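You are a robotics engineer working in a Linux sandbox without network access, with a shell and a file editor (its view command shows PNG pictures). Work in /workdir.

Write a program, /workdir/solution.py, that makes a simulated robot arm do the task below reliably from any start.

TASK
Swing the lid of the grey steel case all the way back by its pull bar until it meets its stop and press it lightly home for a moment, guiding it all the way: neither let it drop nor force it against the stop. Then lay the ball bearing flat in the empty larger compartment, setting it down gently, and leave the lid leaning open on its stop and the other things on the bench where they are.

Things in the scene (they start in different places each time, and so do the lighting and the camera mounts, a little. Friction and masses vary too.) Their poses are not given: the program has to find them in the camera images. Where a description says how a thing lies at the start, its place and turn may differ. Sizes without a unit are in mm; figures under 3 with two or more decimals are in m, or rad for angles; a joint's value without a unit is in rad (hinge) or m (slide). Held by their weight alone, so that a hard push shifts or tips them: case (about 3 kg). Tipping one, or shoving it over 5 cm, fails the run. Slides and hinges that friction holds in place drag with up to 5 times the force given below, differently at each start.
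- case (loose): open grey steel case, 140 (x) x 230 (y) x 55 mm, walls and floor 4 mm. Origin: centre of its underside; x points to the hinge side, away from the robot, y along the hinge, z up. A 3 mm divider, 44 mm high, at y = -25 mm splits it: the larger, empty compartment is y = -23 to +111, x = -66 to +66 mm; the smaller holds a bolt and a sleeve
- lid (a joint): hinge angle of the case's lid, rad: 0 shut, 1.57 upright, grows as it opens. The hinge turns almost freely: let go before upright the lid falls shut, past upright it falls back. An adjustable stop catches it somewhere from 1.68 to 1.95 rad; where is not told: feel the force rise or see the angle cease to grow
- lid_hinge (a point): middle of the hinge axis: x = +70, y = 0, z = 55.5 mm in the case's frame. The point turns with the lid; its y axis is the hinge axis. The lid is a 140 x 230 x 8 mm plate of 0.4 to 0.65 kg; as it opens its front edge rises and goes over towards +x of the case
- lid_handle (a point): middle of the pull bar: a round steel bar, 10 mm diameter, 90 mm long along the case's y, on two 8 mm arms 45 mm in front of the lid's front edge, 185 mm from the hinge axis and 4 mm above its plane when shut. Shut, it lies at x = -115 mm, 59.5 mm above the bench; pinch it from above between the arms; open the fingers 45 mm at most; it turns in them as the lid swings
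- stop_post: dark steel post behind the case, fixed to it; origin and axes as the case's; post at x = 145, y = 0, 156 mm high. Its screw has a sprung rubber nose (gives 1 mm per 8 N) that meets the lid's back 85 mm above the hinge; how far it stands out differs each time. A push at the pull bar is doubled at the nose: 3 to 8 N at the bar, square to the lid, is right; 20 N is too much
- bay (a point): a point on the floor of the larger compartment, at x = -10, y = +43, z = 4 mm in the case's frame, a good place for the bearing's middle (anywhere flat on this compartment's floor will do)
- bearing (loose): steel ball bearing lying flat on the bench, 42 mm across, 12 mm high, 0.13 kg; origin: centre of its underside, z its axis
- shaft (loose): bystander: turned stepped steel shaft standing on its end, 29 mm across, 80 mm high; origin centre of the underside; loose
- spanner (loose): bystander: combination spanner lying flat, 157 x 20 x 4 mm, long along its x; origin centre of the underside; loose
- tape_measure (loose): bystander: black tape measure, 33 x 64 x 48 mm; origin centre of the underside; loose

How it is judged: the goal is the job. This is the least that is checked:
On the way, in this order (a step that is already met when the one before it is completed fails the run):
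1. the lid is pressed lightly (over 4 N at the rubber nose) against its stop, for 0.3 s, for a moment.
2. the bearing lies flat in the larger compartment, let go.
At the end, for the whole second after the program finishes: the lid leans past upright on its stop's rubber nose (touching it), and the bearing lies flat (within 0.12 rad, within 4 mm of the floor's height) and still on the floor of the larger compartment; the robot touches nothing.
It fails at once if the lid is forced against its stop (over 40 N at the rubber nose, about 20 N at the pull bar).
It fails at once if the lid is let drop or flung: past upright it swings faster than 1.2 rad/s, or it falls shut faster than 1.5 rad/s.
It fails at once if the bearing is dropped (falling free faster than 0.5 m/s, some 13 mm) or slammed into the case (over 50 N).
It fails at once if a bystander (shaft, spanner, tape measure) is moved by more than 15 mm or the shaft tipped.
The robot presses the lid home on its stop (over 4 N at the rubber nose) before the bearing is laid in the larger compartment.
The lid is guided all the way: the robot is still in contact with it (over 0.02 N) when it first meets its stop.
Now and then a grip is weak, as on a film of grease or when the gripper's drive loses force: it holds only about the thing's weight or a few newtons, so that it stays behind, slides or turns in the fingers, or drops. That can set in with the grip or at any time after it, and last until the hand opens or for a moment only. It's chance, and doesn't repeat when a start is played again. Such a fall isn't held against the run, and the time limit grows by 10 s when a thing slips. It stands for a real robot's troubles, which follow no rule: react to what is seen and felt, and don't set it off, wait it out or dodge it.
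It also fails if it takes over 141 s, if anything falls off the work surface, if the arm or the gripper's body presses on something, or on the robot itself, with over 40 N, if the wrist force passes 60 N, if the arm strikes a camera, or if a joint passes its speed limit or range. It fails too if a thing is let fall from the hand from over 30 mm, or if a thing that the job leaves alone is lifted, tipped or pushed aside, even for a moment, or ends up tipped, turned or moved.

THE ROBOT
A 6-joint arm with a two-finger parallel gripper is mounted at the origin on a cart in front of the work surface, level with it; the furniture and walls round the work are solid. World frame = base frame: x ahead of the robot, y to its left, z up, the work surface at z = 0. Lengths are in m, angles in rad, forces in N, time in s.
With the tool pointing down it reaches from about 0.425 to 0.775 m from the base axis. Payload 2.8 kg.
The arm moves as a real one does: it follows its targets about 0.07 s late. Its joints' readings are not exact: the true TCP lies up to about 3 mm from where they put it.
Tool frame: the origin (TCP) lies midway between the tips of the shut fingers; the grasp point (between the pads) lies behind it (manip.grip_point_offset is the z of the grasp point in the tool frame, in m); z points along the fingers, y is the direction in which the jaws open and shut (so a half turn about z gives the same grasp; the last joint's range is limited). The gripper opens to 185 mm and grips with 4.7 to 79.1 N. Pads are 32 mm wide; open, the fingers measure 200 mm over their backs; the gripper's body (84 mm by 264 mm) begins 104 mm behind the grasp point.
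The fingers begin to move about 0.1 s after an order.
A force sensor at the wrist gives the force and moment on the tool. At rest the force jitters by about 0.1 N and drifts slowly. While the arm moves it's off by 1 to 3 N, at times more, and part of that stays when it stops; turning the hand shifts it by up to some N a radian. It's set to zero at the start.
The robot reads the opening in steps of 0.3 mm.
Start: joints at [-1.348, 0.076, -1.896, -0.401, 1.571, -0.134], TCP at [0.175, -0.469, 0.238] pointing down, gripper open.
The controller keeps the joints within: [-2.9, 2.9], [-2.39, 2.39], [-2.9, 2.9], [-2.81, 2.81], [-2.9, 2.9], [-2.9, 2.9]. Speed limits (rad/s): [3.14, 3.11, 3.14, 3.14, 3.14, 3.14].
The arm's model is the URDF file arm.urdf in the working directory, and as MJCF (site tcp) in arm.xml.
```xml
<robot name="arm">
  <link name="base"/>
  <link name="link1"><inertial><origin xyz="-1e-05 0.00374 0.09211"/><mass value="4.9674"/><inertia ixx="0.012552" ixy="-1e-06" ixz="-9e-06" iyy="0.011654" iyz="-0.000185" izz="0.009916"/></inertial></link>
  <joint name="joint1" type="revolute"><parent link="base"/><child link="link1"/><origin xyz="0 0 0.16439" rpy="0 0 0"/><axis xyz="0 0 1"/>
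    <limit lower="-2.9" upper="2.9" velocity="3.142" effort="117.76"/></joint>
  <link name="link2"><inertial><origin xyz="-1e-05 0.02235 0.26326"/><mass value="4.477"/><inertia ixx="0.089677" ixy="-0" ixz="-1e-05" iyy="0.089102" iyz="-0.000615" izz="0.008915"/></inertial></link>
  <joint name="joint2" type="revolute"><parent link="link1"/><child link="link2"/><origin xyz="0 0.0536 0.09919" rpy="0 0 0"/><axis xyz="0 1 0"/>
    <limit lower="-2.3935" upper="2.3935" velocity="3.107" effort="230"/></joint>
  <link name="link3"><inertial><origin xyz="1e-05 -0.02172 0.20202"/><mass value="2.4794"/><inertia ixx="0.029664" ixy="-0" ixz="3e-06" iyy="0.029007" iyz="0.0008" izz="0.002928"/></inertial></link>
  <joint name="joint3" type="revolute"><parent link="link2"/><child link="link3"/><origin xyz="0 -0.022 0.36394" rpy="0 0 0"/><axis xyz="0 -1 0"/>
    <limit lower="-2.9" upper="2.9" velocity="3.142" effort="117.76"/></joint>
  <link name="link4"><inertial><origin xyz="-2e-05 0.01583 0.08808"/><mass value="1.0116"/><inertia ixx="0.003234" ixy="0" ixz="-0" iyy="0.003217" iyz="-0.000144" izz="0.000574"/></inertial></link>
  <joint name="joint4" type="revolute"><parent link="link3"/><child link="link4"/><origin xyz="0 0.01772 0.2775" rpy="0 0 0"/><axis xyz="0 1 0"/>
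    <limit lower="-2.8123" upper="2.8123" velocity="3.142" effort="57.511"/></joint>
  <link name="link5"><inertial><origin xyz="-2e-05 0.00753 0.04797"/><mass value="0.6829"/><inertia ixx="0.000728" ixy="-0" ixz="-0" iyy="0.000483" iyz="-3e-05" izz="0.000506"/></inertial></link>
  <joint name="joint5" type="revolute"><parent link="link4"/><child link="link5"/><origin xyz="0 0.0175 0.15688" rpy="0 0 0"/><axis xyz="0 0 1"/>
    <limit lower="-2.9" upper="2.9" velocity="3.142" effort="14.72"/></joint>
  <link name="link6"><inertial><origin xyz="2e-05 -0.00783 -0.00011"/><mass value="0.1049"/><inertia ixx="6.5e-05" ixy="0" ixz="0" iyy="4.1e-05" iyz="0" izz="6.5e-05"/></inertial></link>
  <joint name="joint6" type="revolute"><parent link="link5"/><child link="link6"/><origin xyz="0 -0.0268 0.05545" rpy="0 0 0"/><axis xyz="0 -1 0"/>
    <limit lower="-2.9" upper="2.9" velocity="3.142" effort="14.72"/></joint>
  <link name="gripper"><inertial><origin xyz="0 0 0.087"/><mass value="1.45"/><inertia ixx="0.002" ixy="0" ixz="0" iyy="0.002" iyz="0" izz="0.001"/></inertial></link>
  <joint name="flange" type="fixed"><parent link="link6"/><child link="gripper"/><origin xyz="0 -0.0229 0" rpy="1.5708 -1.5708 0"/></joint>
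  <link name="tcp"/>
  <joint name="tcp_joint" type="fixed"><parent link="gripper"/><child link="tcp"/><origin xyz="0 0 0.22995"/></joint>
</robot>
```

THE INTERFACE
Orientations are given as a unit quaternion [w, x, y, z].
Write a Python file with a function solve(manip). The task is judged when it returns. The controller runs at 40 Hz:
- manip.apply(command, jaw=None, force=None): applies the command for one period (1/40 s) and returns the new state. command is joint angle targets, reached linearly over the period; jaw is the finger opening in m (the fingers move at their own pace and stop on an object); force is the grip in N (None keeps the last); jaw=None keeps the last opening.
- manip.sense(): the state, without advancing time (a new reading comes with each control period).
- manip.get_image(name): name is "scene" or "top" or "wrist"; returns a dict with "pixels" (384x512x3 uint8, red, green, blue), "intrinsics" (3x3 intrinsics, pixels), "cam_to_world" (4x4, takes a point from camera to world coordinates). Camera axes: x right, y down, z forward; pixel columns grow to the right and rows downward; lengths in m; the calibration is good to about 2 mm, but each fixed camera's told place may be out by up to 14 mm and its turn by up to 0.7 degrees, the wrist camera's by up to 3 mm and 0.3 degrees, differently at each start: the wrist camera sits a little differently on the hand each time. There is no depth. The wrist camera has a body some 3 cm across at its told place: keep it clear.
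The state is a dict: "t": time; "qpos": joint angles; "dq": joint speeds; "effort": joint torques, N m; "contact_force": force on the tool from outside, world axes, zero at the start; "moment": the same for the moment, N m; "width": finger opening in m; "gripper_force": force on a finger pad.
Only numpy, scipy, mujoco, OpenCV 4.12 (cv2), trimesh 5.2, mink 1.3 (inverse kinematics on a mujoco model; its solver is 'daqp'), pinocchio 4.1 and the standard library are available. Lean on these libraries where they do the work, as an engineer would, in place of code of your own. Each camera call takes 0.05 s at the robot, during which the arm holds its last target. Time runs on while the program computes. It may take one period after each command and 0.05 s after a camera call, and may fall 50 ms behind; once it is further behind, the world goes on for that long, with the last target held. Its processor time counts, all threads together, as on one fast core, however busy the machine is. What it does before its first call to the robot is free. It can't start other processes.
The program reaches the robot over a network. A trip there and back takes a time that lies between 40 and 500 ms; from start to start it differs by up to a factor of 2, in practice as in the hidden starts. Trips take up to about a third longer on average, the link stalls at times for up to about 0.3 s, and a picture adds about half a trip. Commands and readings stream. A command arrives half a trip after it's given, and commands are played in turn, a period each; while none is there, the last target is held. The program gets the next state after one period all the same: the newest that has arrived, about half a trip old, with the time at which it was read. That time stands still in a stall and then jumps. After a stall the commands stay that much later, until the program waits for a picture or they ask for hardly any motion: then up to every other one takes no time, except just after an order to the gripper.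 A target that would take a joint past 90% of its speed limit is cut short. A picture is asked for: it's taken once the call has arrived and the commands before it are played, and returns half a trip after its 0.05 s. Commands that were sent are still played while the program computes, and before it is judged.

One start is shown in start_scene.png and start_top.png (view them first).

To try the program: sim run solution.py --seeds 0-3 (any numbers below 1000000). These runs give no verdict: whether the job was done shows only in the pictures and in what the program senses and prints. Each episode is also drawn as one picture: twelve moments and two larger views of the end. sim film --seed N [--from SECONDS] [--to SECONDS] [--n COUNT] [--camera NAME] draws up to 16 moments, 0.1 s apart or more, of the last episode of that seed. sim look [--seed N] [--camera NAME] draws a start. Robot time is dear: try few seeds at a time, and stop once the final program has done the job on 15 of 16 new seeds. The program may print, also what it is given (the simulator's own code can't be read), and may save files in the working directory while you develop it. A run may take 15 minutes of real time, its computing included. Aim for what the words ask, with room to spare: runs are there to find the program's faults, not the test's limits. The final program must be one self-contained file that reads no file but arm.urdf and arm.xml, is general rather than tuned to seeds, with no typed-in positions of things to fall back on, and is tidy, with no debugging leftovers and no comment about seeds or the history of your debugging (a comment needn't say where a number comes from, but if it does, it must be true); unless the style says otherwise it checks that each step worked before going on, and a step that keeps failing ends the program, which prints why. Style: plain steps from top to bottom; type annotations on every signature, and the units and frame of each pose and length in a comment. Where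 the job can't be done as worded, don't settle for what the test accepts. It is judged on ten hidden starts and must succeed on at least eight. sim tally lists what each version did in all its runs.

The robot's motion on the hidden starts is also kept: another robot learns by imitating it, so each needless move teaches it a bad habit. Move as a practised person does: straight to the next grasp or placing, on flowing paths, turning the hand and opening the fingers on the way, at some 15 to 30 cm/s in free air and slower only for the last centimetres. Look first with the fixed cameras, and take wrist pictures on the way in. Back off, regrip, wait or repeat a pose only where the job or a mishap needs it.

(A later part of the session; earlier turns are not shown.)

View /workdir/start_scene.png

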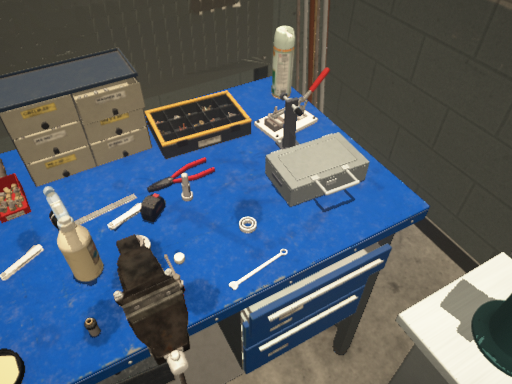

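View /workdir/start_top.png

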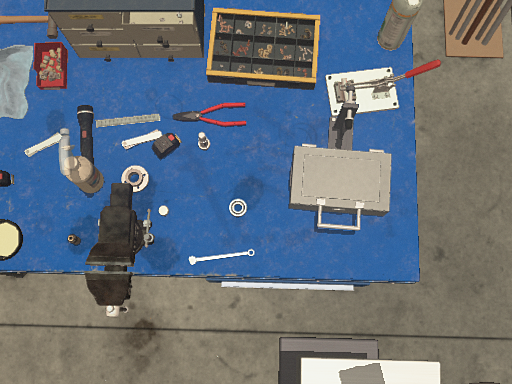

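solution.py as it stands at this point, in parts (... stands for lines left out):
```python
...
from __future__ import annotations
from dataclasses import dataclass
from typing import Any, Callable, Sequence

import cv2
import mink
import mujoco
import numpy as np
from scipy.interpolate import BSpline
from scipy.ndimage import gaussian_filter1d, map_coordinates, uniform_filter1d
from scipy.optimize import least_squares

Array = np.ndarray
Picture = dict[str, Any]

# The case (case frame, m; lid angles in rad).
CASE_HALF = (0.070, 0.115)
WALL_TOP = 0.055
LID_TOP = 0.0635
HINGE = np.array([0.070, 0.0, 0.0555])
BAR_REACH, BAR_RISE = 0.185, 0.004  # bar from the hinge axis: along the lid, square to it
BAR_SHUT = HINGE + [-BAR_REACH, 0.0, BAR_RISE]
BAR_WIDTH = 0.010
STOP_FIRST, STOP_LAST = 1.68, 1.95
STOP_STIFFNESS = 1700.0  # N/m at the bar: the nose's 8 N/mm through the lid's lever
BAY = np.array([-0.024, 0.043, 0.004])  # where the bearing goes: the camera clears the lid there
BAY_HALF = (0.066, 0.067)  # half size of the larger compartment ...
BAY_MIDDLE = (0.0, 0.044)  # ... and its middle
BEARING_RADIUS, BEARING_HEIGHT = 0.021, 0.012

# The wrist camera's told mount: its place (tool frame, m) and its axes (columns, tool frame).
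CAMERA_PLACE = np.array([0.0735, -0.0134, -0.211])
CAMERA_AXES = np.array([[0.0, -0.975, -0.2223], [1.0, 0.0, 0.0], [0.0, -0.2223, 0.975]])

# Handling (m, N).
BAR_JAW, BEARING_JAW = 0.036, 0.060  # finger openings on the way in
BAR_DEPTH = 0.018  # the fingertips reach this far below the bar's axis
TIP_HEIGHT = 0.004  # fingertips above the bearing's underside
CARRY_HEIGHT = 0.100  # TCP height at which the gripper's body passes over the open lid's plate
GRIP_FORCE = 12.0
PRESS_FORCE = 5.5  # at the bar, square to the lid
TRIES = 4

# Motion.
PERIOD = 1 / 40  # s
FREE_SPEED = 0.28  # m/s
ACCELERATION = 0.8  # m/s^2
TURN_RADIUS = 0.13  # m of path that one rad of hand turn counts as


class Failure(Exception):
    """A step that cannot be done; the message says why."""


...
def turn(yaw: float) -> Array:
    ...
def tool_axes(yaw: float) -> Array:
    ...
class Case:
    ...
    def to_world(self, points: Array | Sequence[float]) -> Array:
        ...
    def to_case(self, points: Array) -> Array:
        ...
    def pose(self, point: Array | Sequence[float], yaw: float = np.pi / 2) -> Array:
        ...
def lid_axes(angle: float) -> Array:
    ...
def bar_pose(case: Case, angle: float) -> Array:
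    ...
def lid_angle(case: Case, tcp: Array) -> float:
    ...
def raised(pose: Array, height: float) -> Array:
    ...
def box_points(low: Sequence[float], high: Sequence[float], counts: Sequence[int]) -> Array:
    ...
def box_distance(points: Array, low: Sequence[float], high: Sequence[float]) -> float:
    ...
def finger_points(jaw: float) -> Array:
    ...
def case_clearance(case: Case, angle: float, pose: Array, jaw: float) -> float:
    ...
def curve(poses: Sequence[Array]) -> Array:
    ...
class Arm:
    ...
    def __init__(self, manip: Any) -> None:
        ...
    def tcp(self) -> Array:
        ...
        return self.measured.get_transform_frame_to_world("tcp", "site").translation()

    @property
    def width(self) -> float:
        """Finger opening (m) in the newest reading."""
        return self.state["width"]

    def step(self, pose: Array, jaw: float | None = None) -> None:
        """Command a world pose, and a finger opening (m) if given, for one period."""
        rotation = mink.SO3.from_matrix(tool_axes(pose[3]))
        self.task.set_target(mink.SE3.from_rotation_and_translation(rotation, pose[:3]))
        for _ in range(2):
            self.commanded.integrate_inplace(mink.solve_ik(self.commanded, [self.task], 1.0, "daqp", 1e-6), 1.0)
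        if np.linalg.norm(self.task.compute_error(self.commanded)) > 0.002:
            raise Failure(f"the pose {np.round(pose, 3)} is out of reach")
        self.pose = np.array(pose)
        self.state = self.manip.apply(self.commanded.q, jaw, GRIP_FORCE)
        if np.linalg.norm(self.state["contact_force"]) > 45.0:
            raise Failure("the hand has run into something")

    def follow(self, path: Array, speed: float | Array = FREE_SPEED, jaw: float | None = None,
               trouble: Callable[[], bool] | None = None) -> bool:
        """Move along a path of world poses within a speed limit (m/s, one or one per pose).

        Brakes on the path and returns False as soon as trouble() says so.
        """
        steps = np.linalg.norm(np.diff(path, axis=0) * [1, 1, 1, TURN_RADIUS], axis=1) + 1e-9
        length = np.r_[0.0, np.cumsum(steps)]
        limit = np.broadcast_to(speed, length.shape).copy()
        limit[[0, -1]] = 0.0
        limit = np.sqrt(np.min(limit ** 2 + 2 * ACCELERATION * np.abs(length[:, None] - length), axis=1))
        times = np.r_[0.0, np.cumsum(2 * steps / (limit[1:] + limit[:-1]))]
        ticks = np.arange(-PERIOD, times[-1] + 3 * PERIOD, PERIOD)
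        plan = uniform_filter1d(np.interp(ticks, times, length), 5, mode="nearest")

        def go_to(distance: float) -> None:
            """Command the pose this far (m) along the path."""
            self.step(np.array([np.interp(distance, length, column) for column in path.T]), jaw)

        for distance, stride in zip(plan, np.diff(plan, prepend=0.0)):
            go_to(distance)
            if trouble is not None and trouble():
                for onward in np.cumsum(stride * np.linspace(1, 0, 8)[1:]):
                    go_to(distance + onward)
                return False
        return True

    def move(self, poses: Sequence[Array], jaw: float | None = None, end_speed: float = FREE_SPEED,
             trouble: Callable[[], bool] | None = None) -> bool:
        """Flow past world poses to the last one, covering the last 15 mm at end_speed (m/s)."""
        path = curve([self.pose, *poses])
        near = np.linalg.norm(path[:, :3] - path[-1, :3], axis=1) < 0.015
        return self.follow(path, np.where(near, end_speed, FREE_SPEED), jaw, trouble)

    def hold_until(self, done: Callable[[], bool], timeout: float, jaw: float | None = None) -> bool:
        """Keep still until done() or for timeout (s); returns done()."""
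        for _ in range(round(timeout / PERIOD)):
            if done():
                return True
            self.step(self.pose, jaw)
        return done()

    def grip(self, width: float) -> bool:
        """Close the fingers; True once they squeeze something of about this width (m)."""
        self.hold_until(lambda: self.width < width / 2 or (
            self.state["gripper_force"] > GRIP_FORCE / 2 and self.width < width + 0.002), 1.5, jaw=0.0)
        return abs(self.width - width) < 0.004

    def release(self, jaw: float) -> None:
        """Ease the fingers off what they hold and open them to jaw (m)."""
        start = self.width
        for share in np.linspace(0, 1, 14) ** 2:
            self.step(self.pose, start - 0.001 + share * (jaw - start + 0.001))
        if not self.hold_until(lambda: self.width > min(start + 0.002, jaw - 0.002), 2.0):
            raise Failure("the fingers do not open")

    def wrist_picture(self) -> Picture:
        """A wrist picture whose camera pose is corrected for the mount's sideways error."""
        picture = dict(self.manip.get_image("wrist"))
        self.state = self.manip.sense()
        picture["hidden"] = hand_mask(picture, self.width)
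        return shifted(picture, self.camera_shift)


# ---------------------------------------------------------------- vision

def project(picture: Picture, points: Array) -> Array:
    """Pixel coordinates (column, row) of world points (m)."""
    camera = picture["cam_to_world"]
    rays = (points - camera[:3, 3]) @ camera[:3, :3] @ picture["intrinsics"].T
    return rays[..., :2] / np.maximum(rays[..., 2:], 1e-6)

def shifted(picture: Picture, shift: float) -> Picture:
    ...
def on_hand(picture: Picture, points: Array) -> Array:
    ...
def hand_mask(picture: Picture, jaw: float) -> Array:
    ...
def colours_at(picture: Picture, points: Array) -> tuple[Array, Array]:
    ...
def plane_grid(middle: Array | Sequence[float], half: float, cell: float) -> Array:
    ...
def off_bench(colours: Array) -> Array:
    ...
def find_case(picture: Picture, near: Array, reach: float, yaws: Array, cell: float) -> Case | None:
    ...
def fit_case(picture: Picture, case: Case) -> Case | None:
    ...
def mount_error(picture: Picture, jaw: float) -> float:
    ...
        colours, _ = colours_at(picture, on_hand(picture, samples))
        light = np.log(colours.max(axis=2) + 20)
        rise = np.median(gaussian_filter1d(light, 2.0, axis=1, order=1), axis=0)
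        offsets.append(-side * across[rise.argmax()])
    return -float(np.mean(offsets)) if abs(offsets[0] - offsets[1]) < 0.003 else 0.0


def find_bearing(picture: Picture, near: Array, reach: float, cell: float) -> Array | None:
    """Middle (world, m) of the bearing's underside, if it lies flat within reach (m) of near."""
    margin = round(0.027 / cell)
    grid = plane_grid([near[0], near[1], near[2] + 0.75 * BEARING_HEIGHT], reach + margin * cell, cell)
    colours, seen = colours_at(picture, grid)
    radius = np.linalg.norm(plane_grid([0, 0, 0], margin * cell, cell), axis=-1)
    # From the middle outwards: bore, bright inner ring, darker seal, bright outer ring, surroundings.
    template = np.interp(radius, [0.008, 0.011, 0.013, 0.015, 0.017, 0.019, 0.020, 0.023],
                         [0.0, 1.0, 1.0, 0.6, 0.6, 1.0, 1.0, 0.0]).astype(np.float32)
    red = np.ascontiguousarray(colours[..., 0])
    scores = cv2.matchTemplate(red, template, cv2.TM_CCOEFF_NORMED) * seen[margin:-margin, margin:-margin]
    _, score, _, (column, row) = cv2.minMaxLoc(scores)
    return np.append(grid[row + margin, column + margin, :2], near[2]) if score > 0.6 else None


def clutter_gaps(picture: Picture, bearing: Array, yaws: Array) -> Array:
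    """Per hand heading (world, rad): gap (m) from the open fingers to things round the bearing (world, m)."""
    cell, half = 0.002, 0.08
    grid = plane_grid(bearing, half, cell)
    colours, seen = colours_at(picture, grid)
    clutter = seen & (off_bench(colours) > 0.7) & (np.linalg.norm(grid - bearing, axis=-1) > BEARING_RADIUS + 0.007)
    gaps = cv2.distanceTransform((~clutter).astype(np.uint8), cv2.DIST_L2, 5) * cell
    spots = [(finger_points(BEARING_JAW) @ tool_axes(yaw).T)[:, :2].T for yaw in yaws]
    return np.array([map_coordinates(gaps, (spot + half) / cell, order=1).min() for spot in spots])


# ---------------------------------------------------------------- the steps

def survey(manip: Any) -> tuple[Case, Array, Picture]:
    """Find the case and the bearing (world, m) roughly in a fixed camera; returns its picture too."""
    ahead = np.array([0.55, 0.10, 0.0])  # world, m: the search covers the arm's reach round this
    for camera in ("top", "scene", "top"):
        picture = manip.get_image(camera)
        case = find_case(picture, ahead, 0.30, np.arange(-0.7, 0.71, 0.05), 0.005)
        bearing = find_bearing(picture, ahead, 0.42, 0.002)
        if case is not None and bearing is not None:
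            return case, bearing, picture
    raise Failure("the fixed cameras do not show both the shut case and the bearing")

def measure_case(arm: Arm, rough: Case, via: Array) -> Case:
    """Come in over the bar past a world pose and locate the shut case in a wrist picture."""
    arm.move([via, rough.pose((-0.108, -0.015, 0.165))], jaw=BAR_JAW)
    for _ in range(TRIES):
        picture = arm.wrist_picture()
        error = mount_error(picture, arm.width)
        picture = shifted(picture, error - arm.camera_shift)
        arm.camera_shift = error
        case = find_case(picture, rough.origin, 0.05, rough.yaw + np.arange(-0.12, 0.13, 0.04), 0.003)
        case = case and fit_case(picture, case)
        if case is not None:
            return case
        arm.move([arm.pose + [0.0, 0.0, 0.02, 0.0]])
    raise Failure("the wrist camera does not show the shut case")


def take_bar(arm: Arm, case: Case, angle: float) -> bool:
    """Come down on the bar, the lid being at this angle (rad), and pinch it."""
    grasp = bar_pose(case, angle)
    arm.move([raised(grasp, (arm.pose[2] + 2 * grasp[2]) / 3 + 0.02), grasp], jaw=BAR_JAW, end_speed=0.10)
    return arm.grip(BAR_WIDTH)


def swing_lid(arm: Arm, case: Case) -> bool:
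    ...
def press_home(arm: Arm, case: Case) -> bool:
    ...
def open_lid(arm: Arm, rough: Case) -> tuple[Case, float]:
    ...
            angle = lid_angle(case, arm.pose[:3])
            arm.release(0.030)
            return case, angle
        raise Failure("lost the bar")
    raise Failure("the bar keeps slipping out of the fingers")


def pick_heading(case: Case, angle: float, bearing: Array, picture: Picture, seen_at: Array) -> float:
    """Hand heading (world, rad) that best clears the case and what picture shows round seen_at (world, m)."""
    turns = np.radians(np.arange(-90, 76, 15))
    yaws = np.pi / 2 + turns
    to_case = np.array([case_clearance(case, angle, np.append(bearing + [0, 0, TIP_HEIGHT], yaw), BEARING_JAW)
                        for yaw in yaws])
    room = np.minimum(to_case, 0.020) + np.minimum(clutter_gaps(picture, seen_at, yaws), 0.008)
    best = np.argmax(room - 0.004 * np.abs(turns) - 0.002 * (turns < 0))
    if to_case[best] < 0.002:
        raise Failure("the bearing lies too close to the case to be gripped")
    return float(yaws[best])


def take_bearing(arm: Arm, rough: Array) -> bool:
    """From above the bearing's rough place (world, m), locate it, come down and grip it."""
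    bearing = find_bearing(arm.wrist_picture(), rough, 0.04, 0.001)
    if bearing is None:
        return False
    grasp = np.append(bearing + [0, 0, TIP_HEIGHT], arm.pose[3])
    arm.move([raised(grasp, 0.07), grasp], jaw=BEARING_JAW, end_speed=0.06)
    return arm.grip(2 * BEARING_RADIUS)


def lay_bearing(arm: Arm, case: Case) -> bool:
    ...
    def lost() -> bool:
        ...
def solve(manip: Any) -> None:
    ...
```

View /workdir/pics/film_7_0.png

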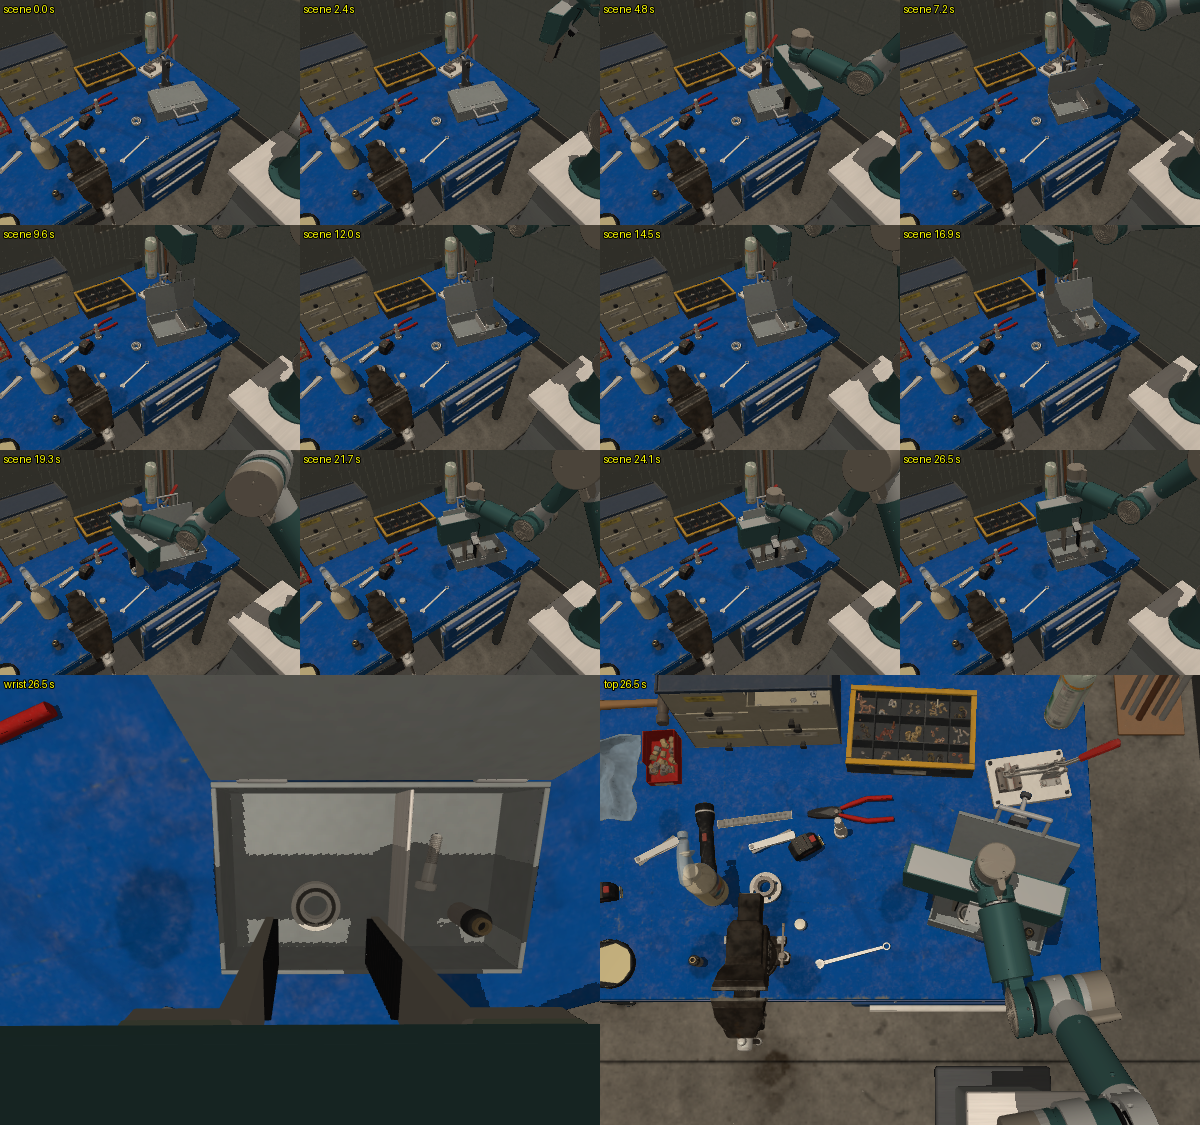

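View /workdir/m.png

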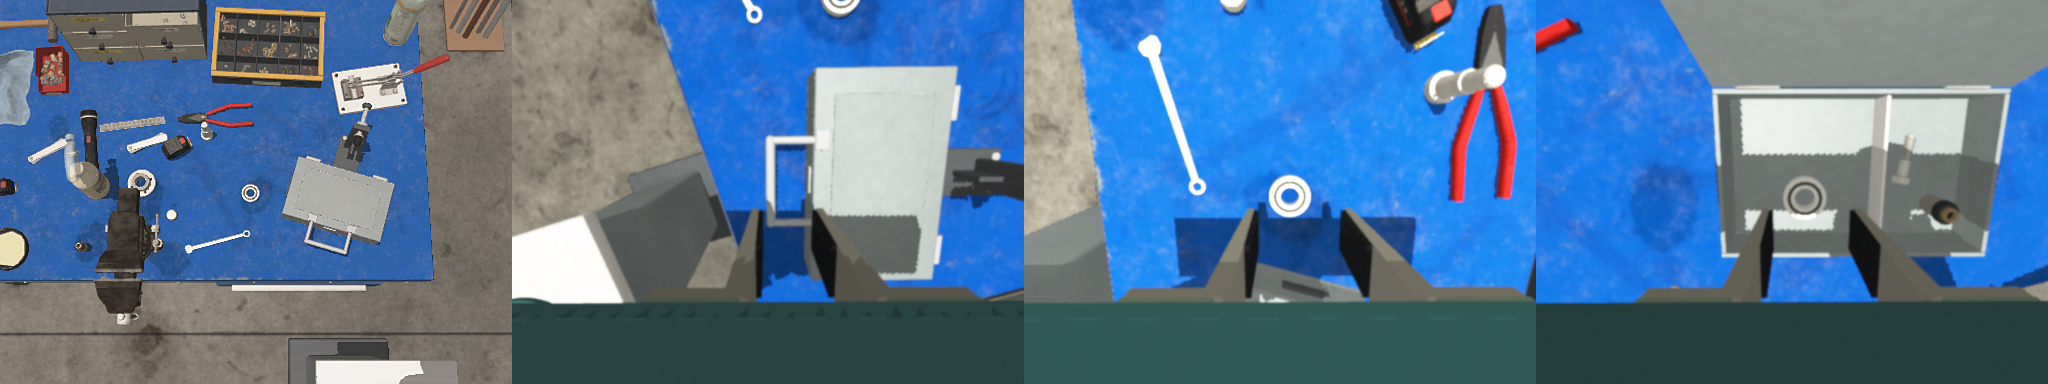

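```bash
cd /workdir; python - <<'E'
s=open('solution.py').read()
def rep(a,b):
    global s
    assert s.count(a)==1,a
    s=s.replace(a,b)
def between(a,b,new):
    global s
    i=s.index(a);j=s.index(b,i) if b else len(s);s=s[:i]+new+s[j:]
rep("GRIP_FORCE = 12.0","GRIP_FORCE = 8.0  # light, so that the bar turns and slides in the pads before the case is dragged")
rep("TURN_RADIUS = 0.13","TURN_RADIUS = 0.16")
rep("BAY = np.array([-0.024,","BAY = np.array([-0.027,")
between("    def follow(self","    def hold_until",'''    def follow(self, path: Array, speed: float | Array, send: Callable[[Array], None],
               trouble: Callable[[], bool] | None = None) -> bool:
        """Hand send() the world poses of a path, one a period, within a speed limit (m/s, one or one per pose).

        Brakes on the path and returns False as soon as trouble() says so.
        """
        steps = np.linalg.norm(np.diff(path, axis=0) * [1, 1, 1, TURN_RADIUS], axis=1) + 1e-9
        length = np.r_[0.0, np.cumsum(steps)]
        limit = np.broadcast_to(speed, length.shape).copy()
        limit[[0, -1]] = 0.0
        limit = np.sqrt(np.min(limit ** 2 + 2 * ACCELERATION * np.abs(length[:, None] - length), axis=1))
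        times = np.r_[0.0, np.cumsum(2 * steps / (limit[1:] + limit[:-1]))]
        ticks = np.arange(-PERIOD, times[-1] + 3 * PERIOD, PERIOD)
        plan = uniform_filter1d(np.interp(ticks, times, length), 5, mode="nearest")
        pose_at = interp1d(length, path, axis=0, bounds_error=False, fill_value=(path[0], path[-1]))
        for distance, stride in zip(plan, np.diff(plan, prepend=0.0)):
            send(pose_at(distance))
            if trouble is not None and trouble():
                for onward in np.cumsum(stride * np.linspace(1, 0, 8)[1:]):
                    send(pose_at(distance + onward))
                return False
        return True

    def move(self, poses: Sequence[Array], jaw: float | None = None, end_speed: float = FREE_SPEED,
             trouble: Callable[[], bool] | None = None, jaw_after: float = 0.0) -> bool:
        """Flow past world poses to the last one, covering the last 15 mm at end_speed (m/s).

        The fingers go to jaw (m) once the hand is jaw_after (m) from where it started.
        """
        path = curve([self.pose, *poses])
        near = np.linalg.norm(path[:, :3] - path[-1, :3], axis=1) < 0.015

        def send(pose: Array) -> None:
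            """Command a world pose of the path."""
            self.step(pose, jaw if np.linalg.norm(pose[:3] - path[0, :3]) >= jaw_after else None)

        return self.follow(path, np.where(near, end_speed, FREE_SPEED), send, trouble)

''')
rep("import BSpline","import BSpline, interp1d")
between("    def grip(self","    def release",'''    def grip(self, width: float) -> bool:
        """Close the fingers; True once they squeeze something of about this width (m) firmly."""
        def settled() -> bool:
            """The fingers squeeze the thing or have closed past it."""
            firm = self.state["gripper_force"] > GRIP_FORCE / 2
            return self.width < width / 2 or (firm and self.width < width + 0.002)

        for _ in range(TRIES):
            done = self.hold_until(settled, 1.3, jaw=0.0)
            right_size = -0.004 < self.width - width < 0.008
            if not right_size or done or self.state["gripper_force"] > GRIP_FORCE / 2:
                return right_size
            print("the grip feels weak: taking hold again")
            self.release(width + 0.018)
        return False

''')
rep('''    def step(self, pose''','''    @property
    def force(self) -> Array:
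        """Force on the tool (world, N) in the newest reading."""
        return np.array(self.state["contact_force"])

    def step(self, pose''')
rep('np.linalg.norm(self.state["contact_force"]) > 45.0','np.linalg.norm(self.force) > 45.0')
rep('''# ---------------------------------------------------------------- vision
''','''class HeldBar:
    """The pull bar in the fingers: leads it round the hinge, giving way to pulls along the lid."""

    def __init__(self, arm: Arm, case: Case, no_load: Array) -> None:
        self.arm, self.case = arm, case
        self.no_load = no_load  # the force reading (world, N) with the hand free
        self.give = 0.0  # m that the hand has yielded along the lid, towards the hinge

    @property
    def angle(self) -> float:
        """Lid angle (rad) in the newest reading."""
        return lid_angle(self.case, self.arm.tcp)

    def felt(self) -> Array:
        """Force on the hand (N) in the lid's axes: x towards the hinge, z the way the lid opens."""
        return (self.arm.force - self.no_load) @ turn(self.case.yaw) @ lid_axes(self.angle)

    def send(self, pose: Array) -> None:
        """Command a world pose on the bar's arc, shifted by what the hand has yielded."""
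        pull = self.felt()[0]
        self.give += 0.00012 * PERIOD * (pull - np.clip(pull, -2.0, 2.0))  # 0.12 mm/s for each N over 2 N
        self.give = float(np.clip(self.give, -0.008, 0.008))
        inwards = turn(self.case.yaw) @ lid_axes(lid_angle(self.case, pose[:3]))[:, 0]
        self.arm.step(pose + np.append(self.give * inwards, 0.0))

    def swing(self, angles: Array, rate: float | Array) -> bool:
        """Swing through these lid angles (rad) within a rate (rad/s); False if the bar is lost."""
        path = np.array([bar_pose(self.case, angle) for angle in angles])
        return self.arm.follow(path, rate * BAR_REACH, self.send, lambda: self.arm.width < BAR_WIDTH / 2)


# ---------------------------------------------------------------- vision
''')
between("def find_bearing","def clutter_gaps",'''def find_bearing(picture: Picture, near: Array, reach: float, cell: float) -> Array | None:
    """Middle (world, m) of a bright ring like the bearing lying on the bench within reach (m) of near."""
    margin = round(0.027 / cell)
    grid = plane_grid([near[0], near[1], 0.75 * BEARING_HEIGHT], reach + margin * cell, cell)
    colours, seen = colours_at(picture, grid)
    radius = np.linalg.norm(plane_grid([0, 0, 0], margin * cell, cell), axis=-1)
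    # From the middle outwards: bore, bright inner ring, darker seal, bright outer ring, bench.
    template = np.interp(radius, [0.008, 0.011, 0.013, 0.015, 0.017, 0.019, 0.020, 0.023],
                         [0.0, 1.0, 1.0, 0.6, 0.6, 1.0, 1.0, 0.0]).astype(np.float32)
    red = np.ascontiguousarray(colours[..., 0])
    scores = cv2.matchTemplate(red, template, cv2.TM_CCOEFF_NORMED) * seen[margin:-margin, margin:-margin]
    _, score, _, (column, row) = cv2.minMaxLoc(scores)
    return grid[row + margin, column + margin] * [1, 1, 0] if score > 0.72 else None


def find_rings(picture: Picture, near: Array, reach: float) -> Array | None:
    """Middle (world, m) of the bearing's underside on the level of near, told by its concentric edges.

    This needs no contrast with the ground, so it works in the grey case and across shadows.
    """
    cell = 0.001
    grid = plane_grid(near + [0, 0, BEARING_HEIGHT], reach, cell)
    colours, seen = colours_at(picture, grid)
    light = np.log(colours[..., 0] + 20)
    slope = seen * (cv2.Sobel(light, -1, 0, 1) + 1j * cv2.Sobel(light, -1, 1, 0)) / 8
    edges = slope ** 2 / (np.abs(slope) ** 2 + 0.015 ** 2)  # direction modulo a half turn; 0 where flat
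    spokes = plane_grid([0, 0, 0], 0.023, cell) @ [1, 1j, 0]
    ring = (np.abs(spokes) > 0.009) & (np.abs(spokes) < 0.022)
    scores = fftconvolve(edges, ring * np.exp(-2j * np.angle(spokes)) / ring.sum(), mode="same").real
    _, score, _, (column, row) = cv2.minMaxLoc(np.ascontiguousarray(scores))
    return np.append(grid[row, column, :2], near[2]) if score > 0.42 else None


''')
rep("from scipy.optimize import least_squares\n","from scipy.optimize import least_squares\nfrom scipy.signal import fftconvolve\n")
between("def take_bar","def pick_heading",'''def take_bar(arm: Arm, case: Case) -> HeldBar | None:
    """Come down on the shut lid's bar and pinch it."""
    no_load = arm.force
    grasp = bar_pose(case, 0.0)
    arm.move([raised(grasp, 0.10), grasp], jaw=BAR_JAW, end_speed=0.10)
    return HeldBar(arm, case, no_load) if arm.grip(BAR_WIDTH) else None


def swing_lid(bar: HeldBar) -> bool:
    """Lead the bar round the hinge to just short of the earliest stop; False if it is lost."""
    angles = np.linspace(0.0, STOP_FIRST - 0.05, 240)
    rate = np.interp(angles, [0.0, 0.25, 1.2, 1.55, angles[-1]], [0.4, 1.0, 1.0, 0.35, 0.1])  # rad/s
    return bar.swing(angles, rate)


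def press_home(bar: HeldBar) -> tuple[bool, float]:
    """Feel for the stop, press on it for a moment and ease off.

    Returns whether the grip held for that, and the lid angle (rad) at which the stop is touched.
    The readings come late, so the command never leads the newest one by more travel than the
    stop would turn into a light push.
    """
    arm = bar.arm
    per_newton = 1 / (STOP_STIFFNESS * BAR_REACH)  # rad that the stop gives for each N at the bar
    stride = 0.065 * PERIOD  # rad a period, 12 mm/s at the bar
    angle = touch = lid_angle(bar.case, arm.pose[:3])
    free = []  # pushes (N) felt while the lid is sure to swing freely
    pressed_since = None
    for _ in range(round(15 / PERIOD)):
        seen, push = bar.angle, -bar.felt()[2]
        if STOP_FIRST - 0.07 < seen < STOP_FIRST - 0.012:
            free.append(push)
        load = push - np.clip(np.median(free), -4.0, 4.0) if free else push
        spread = max(arm.width - BAR_WIDTH, 0.0) / 2  # m by which the bar has pushed a finger back
        touch = seen - load * per_newton - spread / BAR_REACH
        if arm.width < BAR_WIDTH / 2:
            raise Failure("the bar came out of the fingers with the lid past upright")
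        if seen > STOP_LAST + 0.12:
            raise Failure("the lid meets no stop")
        if spread > 0.0025 and seen > STOP_FIRST:
            break
        goal = max(touch + per_newton * (PRESS_FORCE if load > 2.5 else 8.0), STOP_FIRST - 0.005)
        angle += np.clip(goal - angle, -stride, stride)
        bar.send(bar_pose(bar.case, angle))
        if load < 0.7 * PRESS_FORCE or seen < STOP_FIRST - 0.03:
            pressed_since = None
        elif pressed_since is None:
            pressed_since = arm.state["t"]
        elif arm.state["t"] - pressed_since > 0.45:
            print(f"lid pressed home with {load:.1f} N at the bar; its stop is at {touch:.2f} rad")
            bar.swing(np.linspace(angle, touch + 0.002, 20), 0.07)
            return True, touch
    bar.swing(np.linspace(angle, touch, 20), 0.1)
    return False, touch


def open_lid(arm: Arm, rough: Case) -> tuple[Case, float]:
    """Swing the lid back, press it home and let go; returns the case and the stop's angle (rad)."""
    halfway = (arm.pose + rough.pose(CASE_VIEW)) / 2
    halfway[:3] = np.append(0.52 * halfway[:2] / np.linalg.norm(halfway[:2]), arm.pose[2])  # round the base
    case = measure_case(arm, rough, halfway)
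    for tries_left in reversed(range(TRIES)):
        bar = take_bar(arm, case)
        if bar is not None and swing_lid(bar):
            break
        if not tries_left:
            raise Failure("the bar keeps slipping out of the fingers")
        print("the bar is not in the fingers: going back for it")
        arm.release(BAR_JAW)
        case = measure_case(arm, case, raised(arm.pose, max(arm.pose[2], 0.12)))
    for _ in range(TRIES):
        pressed, angle = press_home(bar)
        arm.release(0.030)
        if pressed:
            return case, angle
        print("the grip gave way at the stop: taking hold again")
        bar.no_load = arm.force
        if not arm.grip(BAR_WIDTH):
            raise Failure("the bar cannot be gripped again at the stop")
    raise Failure("the lid cannot be pressed home")


''')
rep("rough.pose((-0.108, -0.015, 0.165))","rough.pose(CASE_VIEW)")
rep("TRIES = 4","CASE_VIEW = (-0.108, -0.015, 0.165)  # TCP place (case frame) from which the wrist camera sees the shut case\nTRIES = 4")
between("def take_bearing",None,'''def clear_route(arm: Arm, case: Case, angle: float, routes: Sequence[Sequence[Array]]) -> Sequence[Array]:
    """The first of the routes (world poses) that keeps the hand well off the open case, else the roomiest."""
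    gaps = [min(case_clearance(case, angle, pose, BEARING_JAW) for pose in curve([arm.pose, *route])[20::10])
            for route in routes]
    return routes[int(np.argmax(np.minimum(gaps, 0.018)))]


def leave_bar(arm: Arm, case: Case, above: Array) -> None:
    """Lift the fingers off the bar and go round the lid's corner to a world pose above the bearing."""
    top = arm.pose[2] + 0.055
    x, y, _ = case.to_case(above[:3])
    beside = case.pose(((x + HINGE[0]) / 2, max(0.8 * y, 0.15), top), (above[3] + arm.pose[3]) / 2 - case.yaw)
    arm.move([raised(arm.pose, top), beside, above], jaw=BEARING_JAW, jaw_after=0.05)


def look_for_bearing(arm: Arm, case: Case, expected: Array) -> tuple[Array, Picture]:
    """Locate the bearing (world, m): where expected if it is there, else wherever a camera shows it."""
    picture = arm.wrist_picture()
    on_floor = expected[2] > 0
    found = find_rings(picture, expected, 0.06) if on_floor else find_bearing(picture, expected, 0.04, 0.001)
    if found is None:
        found = find_rings(picture, case.to_world([0.0, 0.0, BAY[2]]), CASE_HALF[1])
        if found is not None and np.any(np.abs(case.to_case(found)[:2]) > CASE_HALF):
            found = None
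    if found is None:
        found = find_bearing(picture, arm.pose, 0.25, 0.002)
    for camera in ("scene", "top"):
        if found is None:
            picture = arm.manip.get_image(camera)
            found = find_bearing(picture, case.origin, 0.45, 0.002)
    if found is None:
        raise Failure("no camera shows the bearing lying flat")
    return found, picture


def take_bearing(arm: Arm, bearing: Array, yaw: float) -> bool:
    """Come down round the bearing (world, m) with this heading (rad) and grip it."""
    grasp = np.append(bearing + [0, 0, TIP_HEIGHT], yaw)
    arm.move([raised(grasp, 0.085), grasp], jaw=BEARING_JAW, end_speed=0.06)
    return arm.grip(2 * BEARING_RADIUS)


def lay_bearing(arm: Arm, case: Case, angle: float, ground: float) -> bool:
    """Carry the bearing from a ground level (world, m) onto the larger compartment's floor; False if it is lost."""
    def lost() -> bool:
        """The fingers have closed on nothing."""
        return arm.width < 1.7 * BEARING_RADIUS

    no_load = arm.force[2]
    down = case.pose(BAY + [0, 0, arm.pose[2] - ground], 0.0)
    # The fast part ends with the fingertips higher than a bearing that has just dropped out of them.
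    hover = raised(down, down[2] + BEARING_HEIGHT - TIP_HEIGHT + 0.001)
    x, y, _ = case.to_case(arm.pose[:3])
    top = CARRY_HEIGHT + 0.01
    midway = case.pose(((x + BAY[0]) / 2, (y + BAY[1]) / 2, top), (arm.pose[3] - case.yaw) / 3)
    corners = [midway] + [case.pose((min(x, front), max(0.6 * y, 0.15), top), 0.0) for front in (-0.04, -0.08)]
    routes = [[raised(arm.pose, top), corner, raised(down, CARRY_HEIGHT), hover] for corner in corners]
    if not arm.move(clear_route(arm, case, angle, routes), end_speed=0.06, trouble=lost):
        return False
    hanging = []  # vertical forces (N) felt on the last stretch, while the bearing still hangs
    for _ in range(round(5 / PERIOD)):
        if lost():
            return False
        height, lift = arm.tcp[2] - down[2], arm.force[2]
        if 0.004 < height < 0.015:
            hanging.append(lift)
        felt = lift > no_load + 6.0 or (bool(hanging) and lift > np.median(hanging) + 2.0)
        if (felt and height < 0.008) or height < -0.003:
            break
        # The readings come late: lead them by 4 mm down to the expected floor, by 1 mm past it.
        lowest = down[2] + min(height - 0.001, max(height - 0.004, 0.0))
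        arm.step(raised(down, np.clip(lowest, arm.pose[2] - 0.012 * PERIOD, arm.pose[2])))
    else:
        raise Failure("the bearing does not come down on the compartment's floor")
    arm.release(0.056)
    return True


def in_bay(case: Case, bearing: Array) -> bool:
    """Whether a bearing at this place (world, m) lies inside the larger compartment."""
    offset = np.abs(case.to_case(bearing)[:2] - BAY_MIDDLE)
    return bool(np.all(offset < np.array(BAY_HALF) - BEARING_RADIUS / 2))


def stow_bearing(arm: Arm, case: Case, angle: float, expected: Array) -> None:
    """With the hand above where the bearing is expected (world, m), bring it into the larger compartment."""
    for attempt in range(2 * TRIES):
        bearing, picture = look_for_bearing(arm, case, expected)
        if in_bay(case, bearing):
            print("the lid is open and the bearing lies in the larger compartment")
            return
        expected = bearing
        yaw = pick_heading(case, angle, bearing, picture, bearing) if attempt else arm.pose[3]
        if np.linalg.norm(bearing[:2] - arm.pose[:2]) > 0.025 or abs(yaw - arm.pose[3]) > 0.3:
            above = np.array([bearing[0], bearing[1], CARRY_HEIGHT, yaw])
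            detour = case.pose((-0.07, 0.17, 0.16), (arm.pose[3] + yaw) / 2 - case.yaw)
            arm.move(clear_route(arm, case, angle, [[above], [raised(arm.pose, 0.16), detour, above]]))
            continue
        if take_bearing(arm, bearing, yaw) and lay_bearing(arm, case, angle, bearing[2]):
            expected = case.to_world(BAY)
        else:
            print("the bearing is not in the fingers: looking for it")
            if arm.width > BEARING_RADIUS:
                arm.release(BEARING_JAW)
        arm.move([raised(arm.pose, CARRY_HEIGHT)], jaw=BEARING_JAW, jaw_after=0.02)
        arm.hold_until(lambda: arm.width > 0.05, 1.5, jaw=BEARING_JAW)
    raise Failure("the bearing keeps slipping out of the fingers")


def solve(manip: Any) -> None:
    """Do the whole job; prints why if a step cannot be done."""
    try:
        arm = Arm(manip)
        rough_case, rough_bearing, overview = survey(manip)
        case, angle = open_lid(arm, rough_case)
        bearing = rough_bearing + case.origin - rough_case.origin  # the fixed camera errs alike for both
        yaw = pick_heading(case, angle, bearing, overview, rough_bearing)
        leave_bar(arm, case, np.array([bearing[0], bearing[1], CARRY_HEIGHT, yaw]))
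        stow_bearing(arm, case, angle, bearing)
    except Failure as failure:
        print(f"Stopped: {failure}.")
''')
open('solution.py','w').write(s)
E
cat > t3.py <<'E'
from solution import *
import solution as S, glob,pickle,time,itertools
np.set_printoptions(precision=3,suppress=True,linewidth=200)
_ml=cv2.minMaxLoc;L=[]
def ml(x):
    r=_ml(x);L.append(round(r[1],2));return r
cv2.minMaxLoc=ml
log,pics=pickle.load(open(sorted(glob.glob('data/r*'))[0],'rb'))
for n,i,p,st in pics[1:]:
    p['hidden']=hand_mask(p,st['width']);print(find_rings(p,np.array([.51,.11,.004]),.115),find_rings(p,np.array([.53,.3,.0]),.06),find_bearing(p,np.array([.53,.3,.0]),.25,.002),L);L.clear()
# path clearance over the range of layouts
class A(Arm):
    def __init__(s,p): s.pose=p;s.paths=[];s.state={'contact_force':np.zeros(3)}
    def move(s,poses,**k): s.paths.append(curve([s.pose,*poses]));s.pose=poses[-1];return False
blank={'pixels':np.zeros((384,512,3),np.uint8)+np.uint8([20,90,200]),'intrinsics':pics[0][2]['intrinsics'],'cam_to_world':pics[0][2]['cam_to_world']}
for psi,ang,bx,by in itertools.product([-.3,.3],[1.68,1.95],[-.17,-.03,.05,.12],[.165,.2,.35]):
    c=Case(np.array([.53,.12,0]),psi);b=c.to_world([bx,by,0]);t=time.time();yaw=pick_heading(c,ang,b,blank,b)
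    a=A(bar_pose(c,ang));leave_bar(a,c,np.r_[b[:2],.1,yaw]);a.move([np.r_[b[:2],.004,yaw]]);lay_bearing(a,c,ang,0);t=time.time()-t
    print(psi,ang,bx,by,round(np.degrees(yaw-psi)),[round(1e3*min(case_clearance(c,ang,p,j) for p in P[k::4])) for P,k,j in zip(a.paths,[50,0,0],[.06,.06,.042])],round(t,3))
E
python t3.py
```

```text
None None None [0.33, 0.32, 0.51]
None [0.535 0.312 0.   ] [0.536 0.308 0.   ] [0.07, 0.72, 0.95]
[0.505 0.153 0.004] None None [0.85, 0.2, 0.46]
-0.3 1.68 -0.17 0.165 107 [18, 74, 20] 0.146
-0.3 1.68 -0.17 0.2 107 [18, 95, 20] 0.154
-0.3 1.68 -0.17 0.35 107 [18, 222, 20] 0.146
-0.3 1.68 -0.03 0.165 107 [23, 23, 13] 0.131
-0.3 1.68 -0.03 0.2 107 [23, 58, 23] 0.178
-0.3 1.68 -0.03 0.35 107 [23, 183, 19] 0.175
-0.3 1.68 0.05 0.165 107 [24, 15, 7] 0.149
-0.3 1.68 0.05 0.2 107 [25, 47, 21] 0.145
-0.3 1.68 0.05 0.35 107 [25, 169, 23] 0.145
-0.3 1.68 0.12 0.165 62 [28, 15, 0] 0.162
-0.3 1.68 0.12 0.2 107 [28, 28, 9] 0.14
-0.3 1.68 0.12 0.35 107 [28, 169, 23] 0.165
-0.3 1.95 -0.17 0.165 107 [17, 74, 20] 0.139
-0.3 1.95 -0.17 0.2 107 [17, 95, 20] 0.139
-0.3 1.95 -0.17 0.35 107 [17, 222, 20] 0.119
-0.3 1.95 -0.03 0.165 107 [20, 23, 22] 0.113
-0.3 1.95 -0.03 0.2 107 [20, 58, 22] 0.125
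-0.3 1.95 -0.03 0.35 107 [20, 183, 22] 0.125
-0.3 1.95 0.05 0.165 107 [22, 21, 18] 0.124
-0.3 1.95 0.05 0.2 107 [22, 52, 23] 0.121
-0.3 1.95 0.05 0.35 107 [22, 169, 23] 0.144
-0.3 1.95 0.12 0.165 92 [22, 7, 5] 0.118
-0.3 1.95 0.12 0.2 107 [25, 32, 20] 0.132
-0.3 1.95 0.12 0.35 107 [25, 169, 23] 0.143
0.3 1.68 -0.17 0.165 73 [18, 65, 20] 0.145
0.3 1.68 -0.17 0.2 73 [18, 65, 20] 0.146
0.3 1.68 -0.17 0.35 73 [18, 169, 20] 0.135
0.3 1.68 -0.03 0.165 103 [23, 26, 8] 0.136
0.3 1.68 -0.03 0.2 88 [23, 39, 9] 0.137
0.3 1.68 -0.03 0.35 73 [23, 156, 23] 0.153
0.3 1.68 0.05 0.165 118 [25, 15, 13] 0.147
0.3 1.68 0.05 0.2 73 [25, 28, 9] 0.172
0.3 1.68 0.05 0.35 73 [25, 170, 23] 0.135
0.3 1.68 0.12 0.165 73 [27, 15, 0] 0.123
0.3 1.68 0.12 0.2 73 [28, 47, 4] 0.087
0.3 1.68 0.12 0.35 73 [28, 191, 23] 0.115
0.3 1.95 -0.17 0.165 73 [17, 65, 20] 0.102
0.3 1.95 -0.17 0.2 73 [17, 65, 20] 0.103
0.3 1.95 -0.17 0.35 73 [17, 169, 20] 0.1
0.3 1.95 -0.03 0.165 103 [20, 26, 22] 0.107
0.3 1.95 -0.03 0.2 88 [20, 38, 23] 0.117
0.3 1.95 -0.03 0.35 73 [20, 156, 23] 0.094
0.3 1.95 0.05 0.165 103 [22, 17, 13] 0.105
0.3 1.95 0.05 0.2 88 [23, 40, 21] 0.137
0.3 1.95 0.05 0.35 73 [22, 160, 23] 0.137
0.3 1.95 0.12 0.165 88 [21, 8, 3] 0.164
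0.3 1.95 0.12 0.2 73 [25, 37, 17] 0.148
0.3 1.95 0.12 0.35 73 [25, 180, 19] 0.152
```

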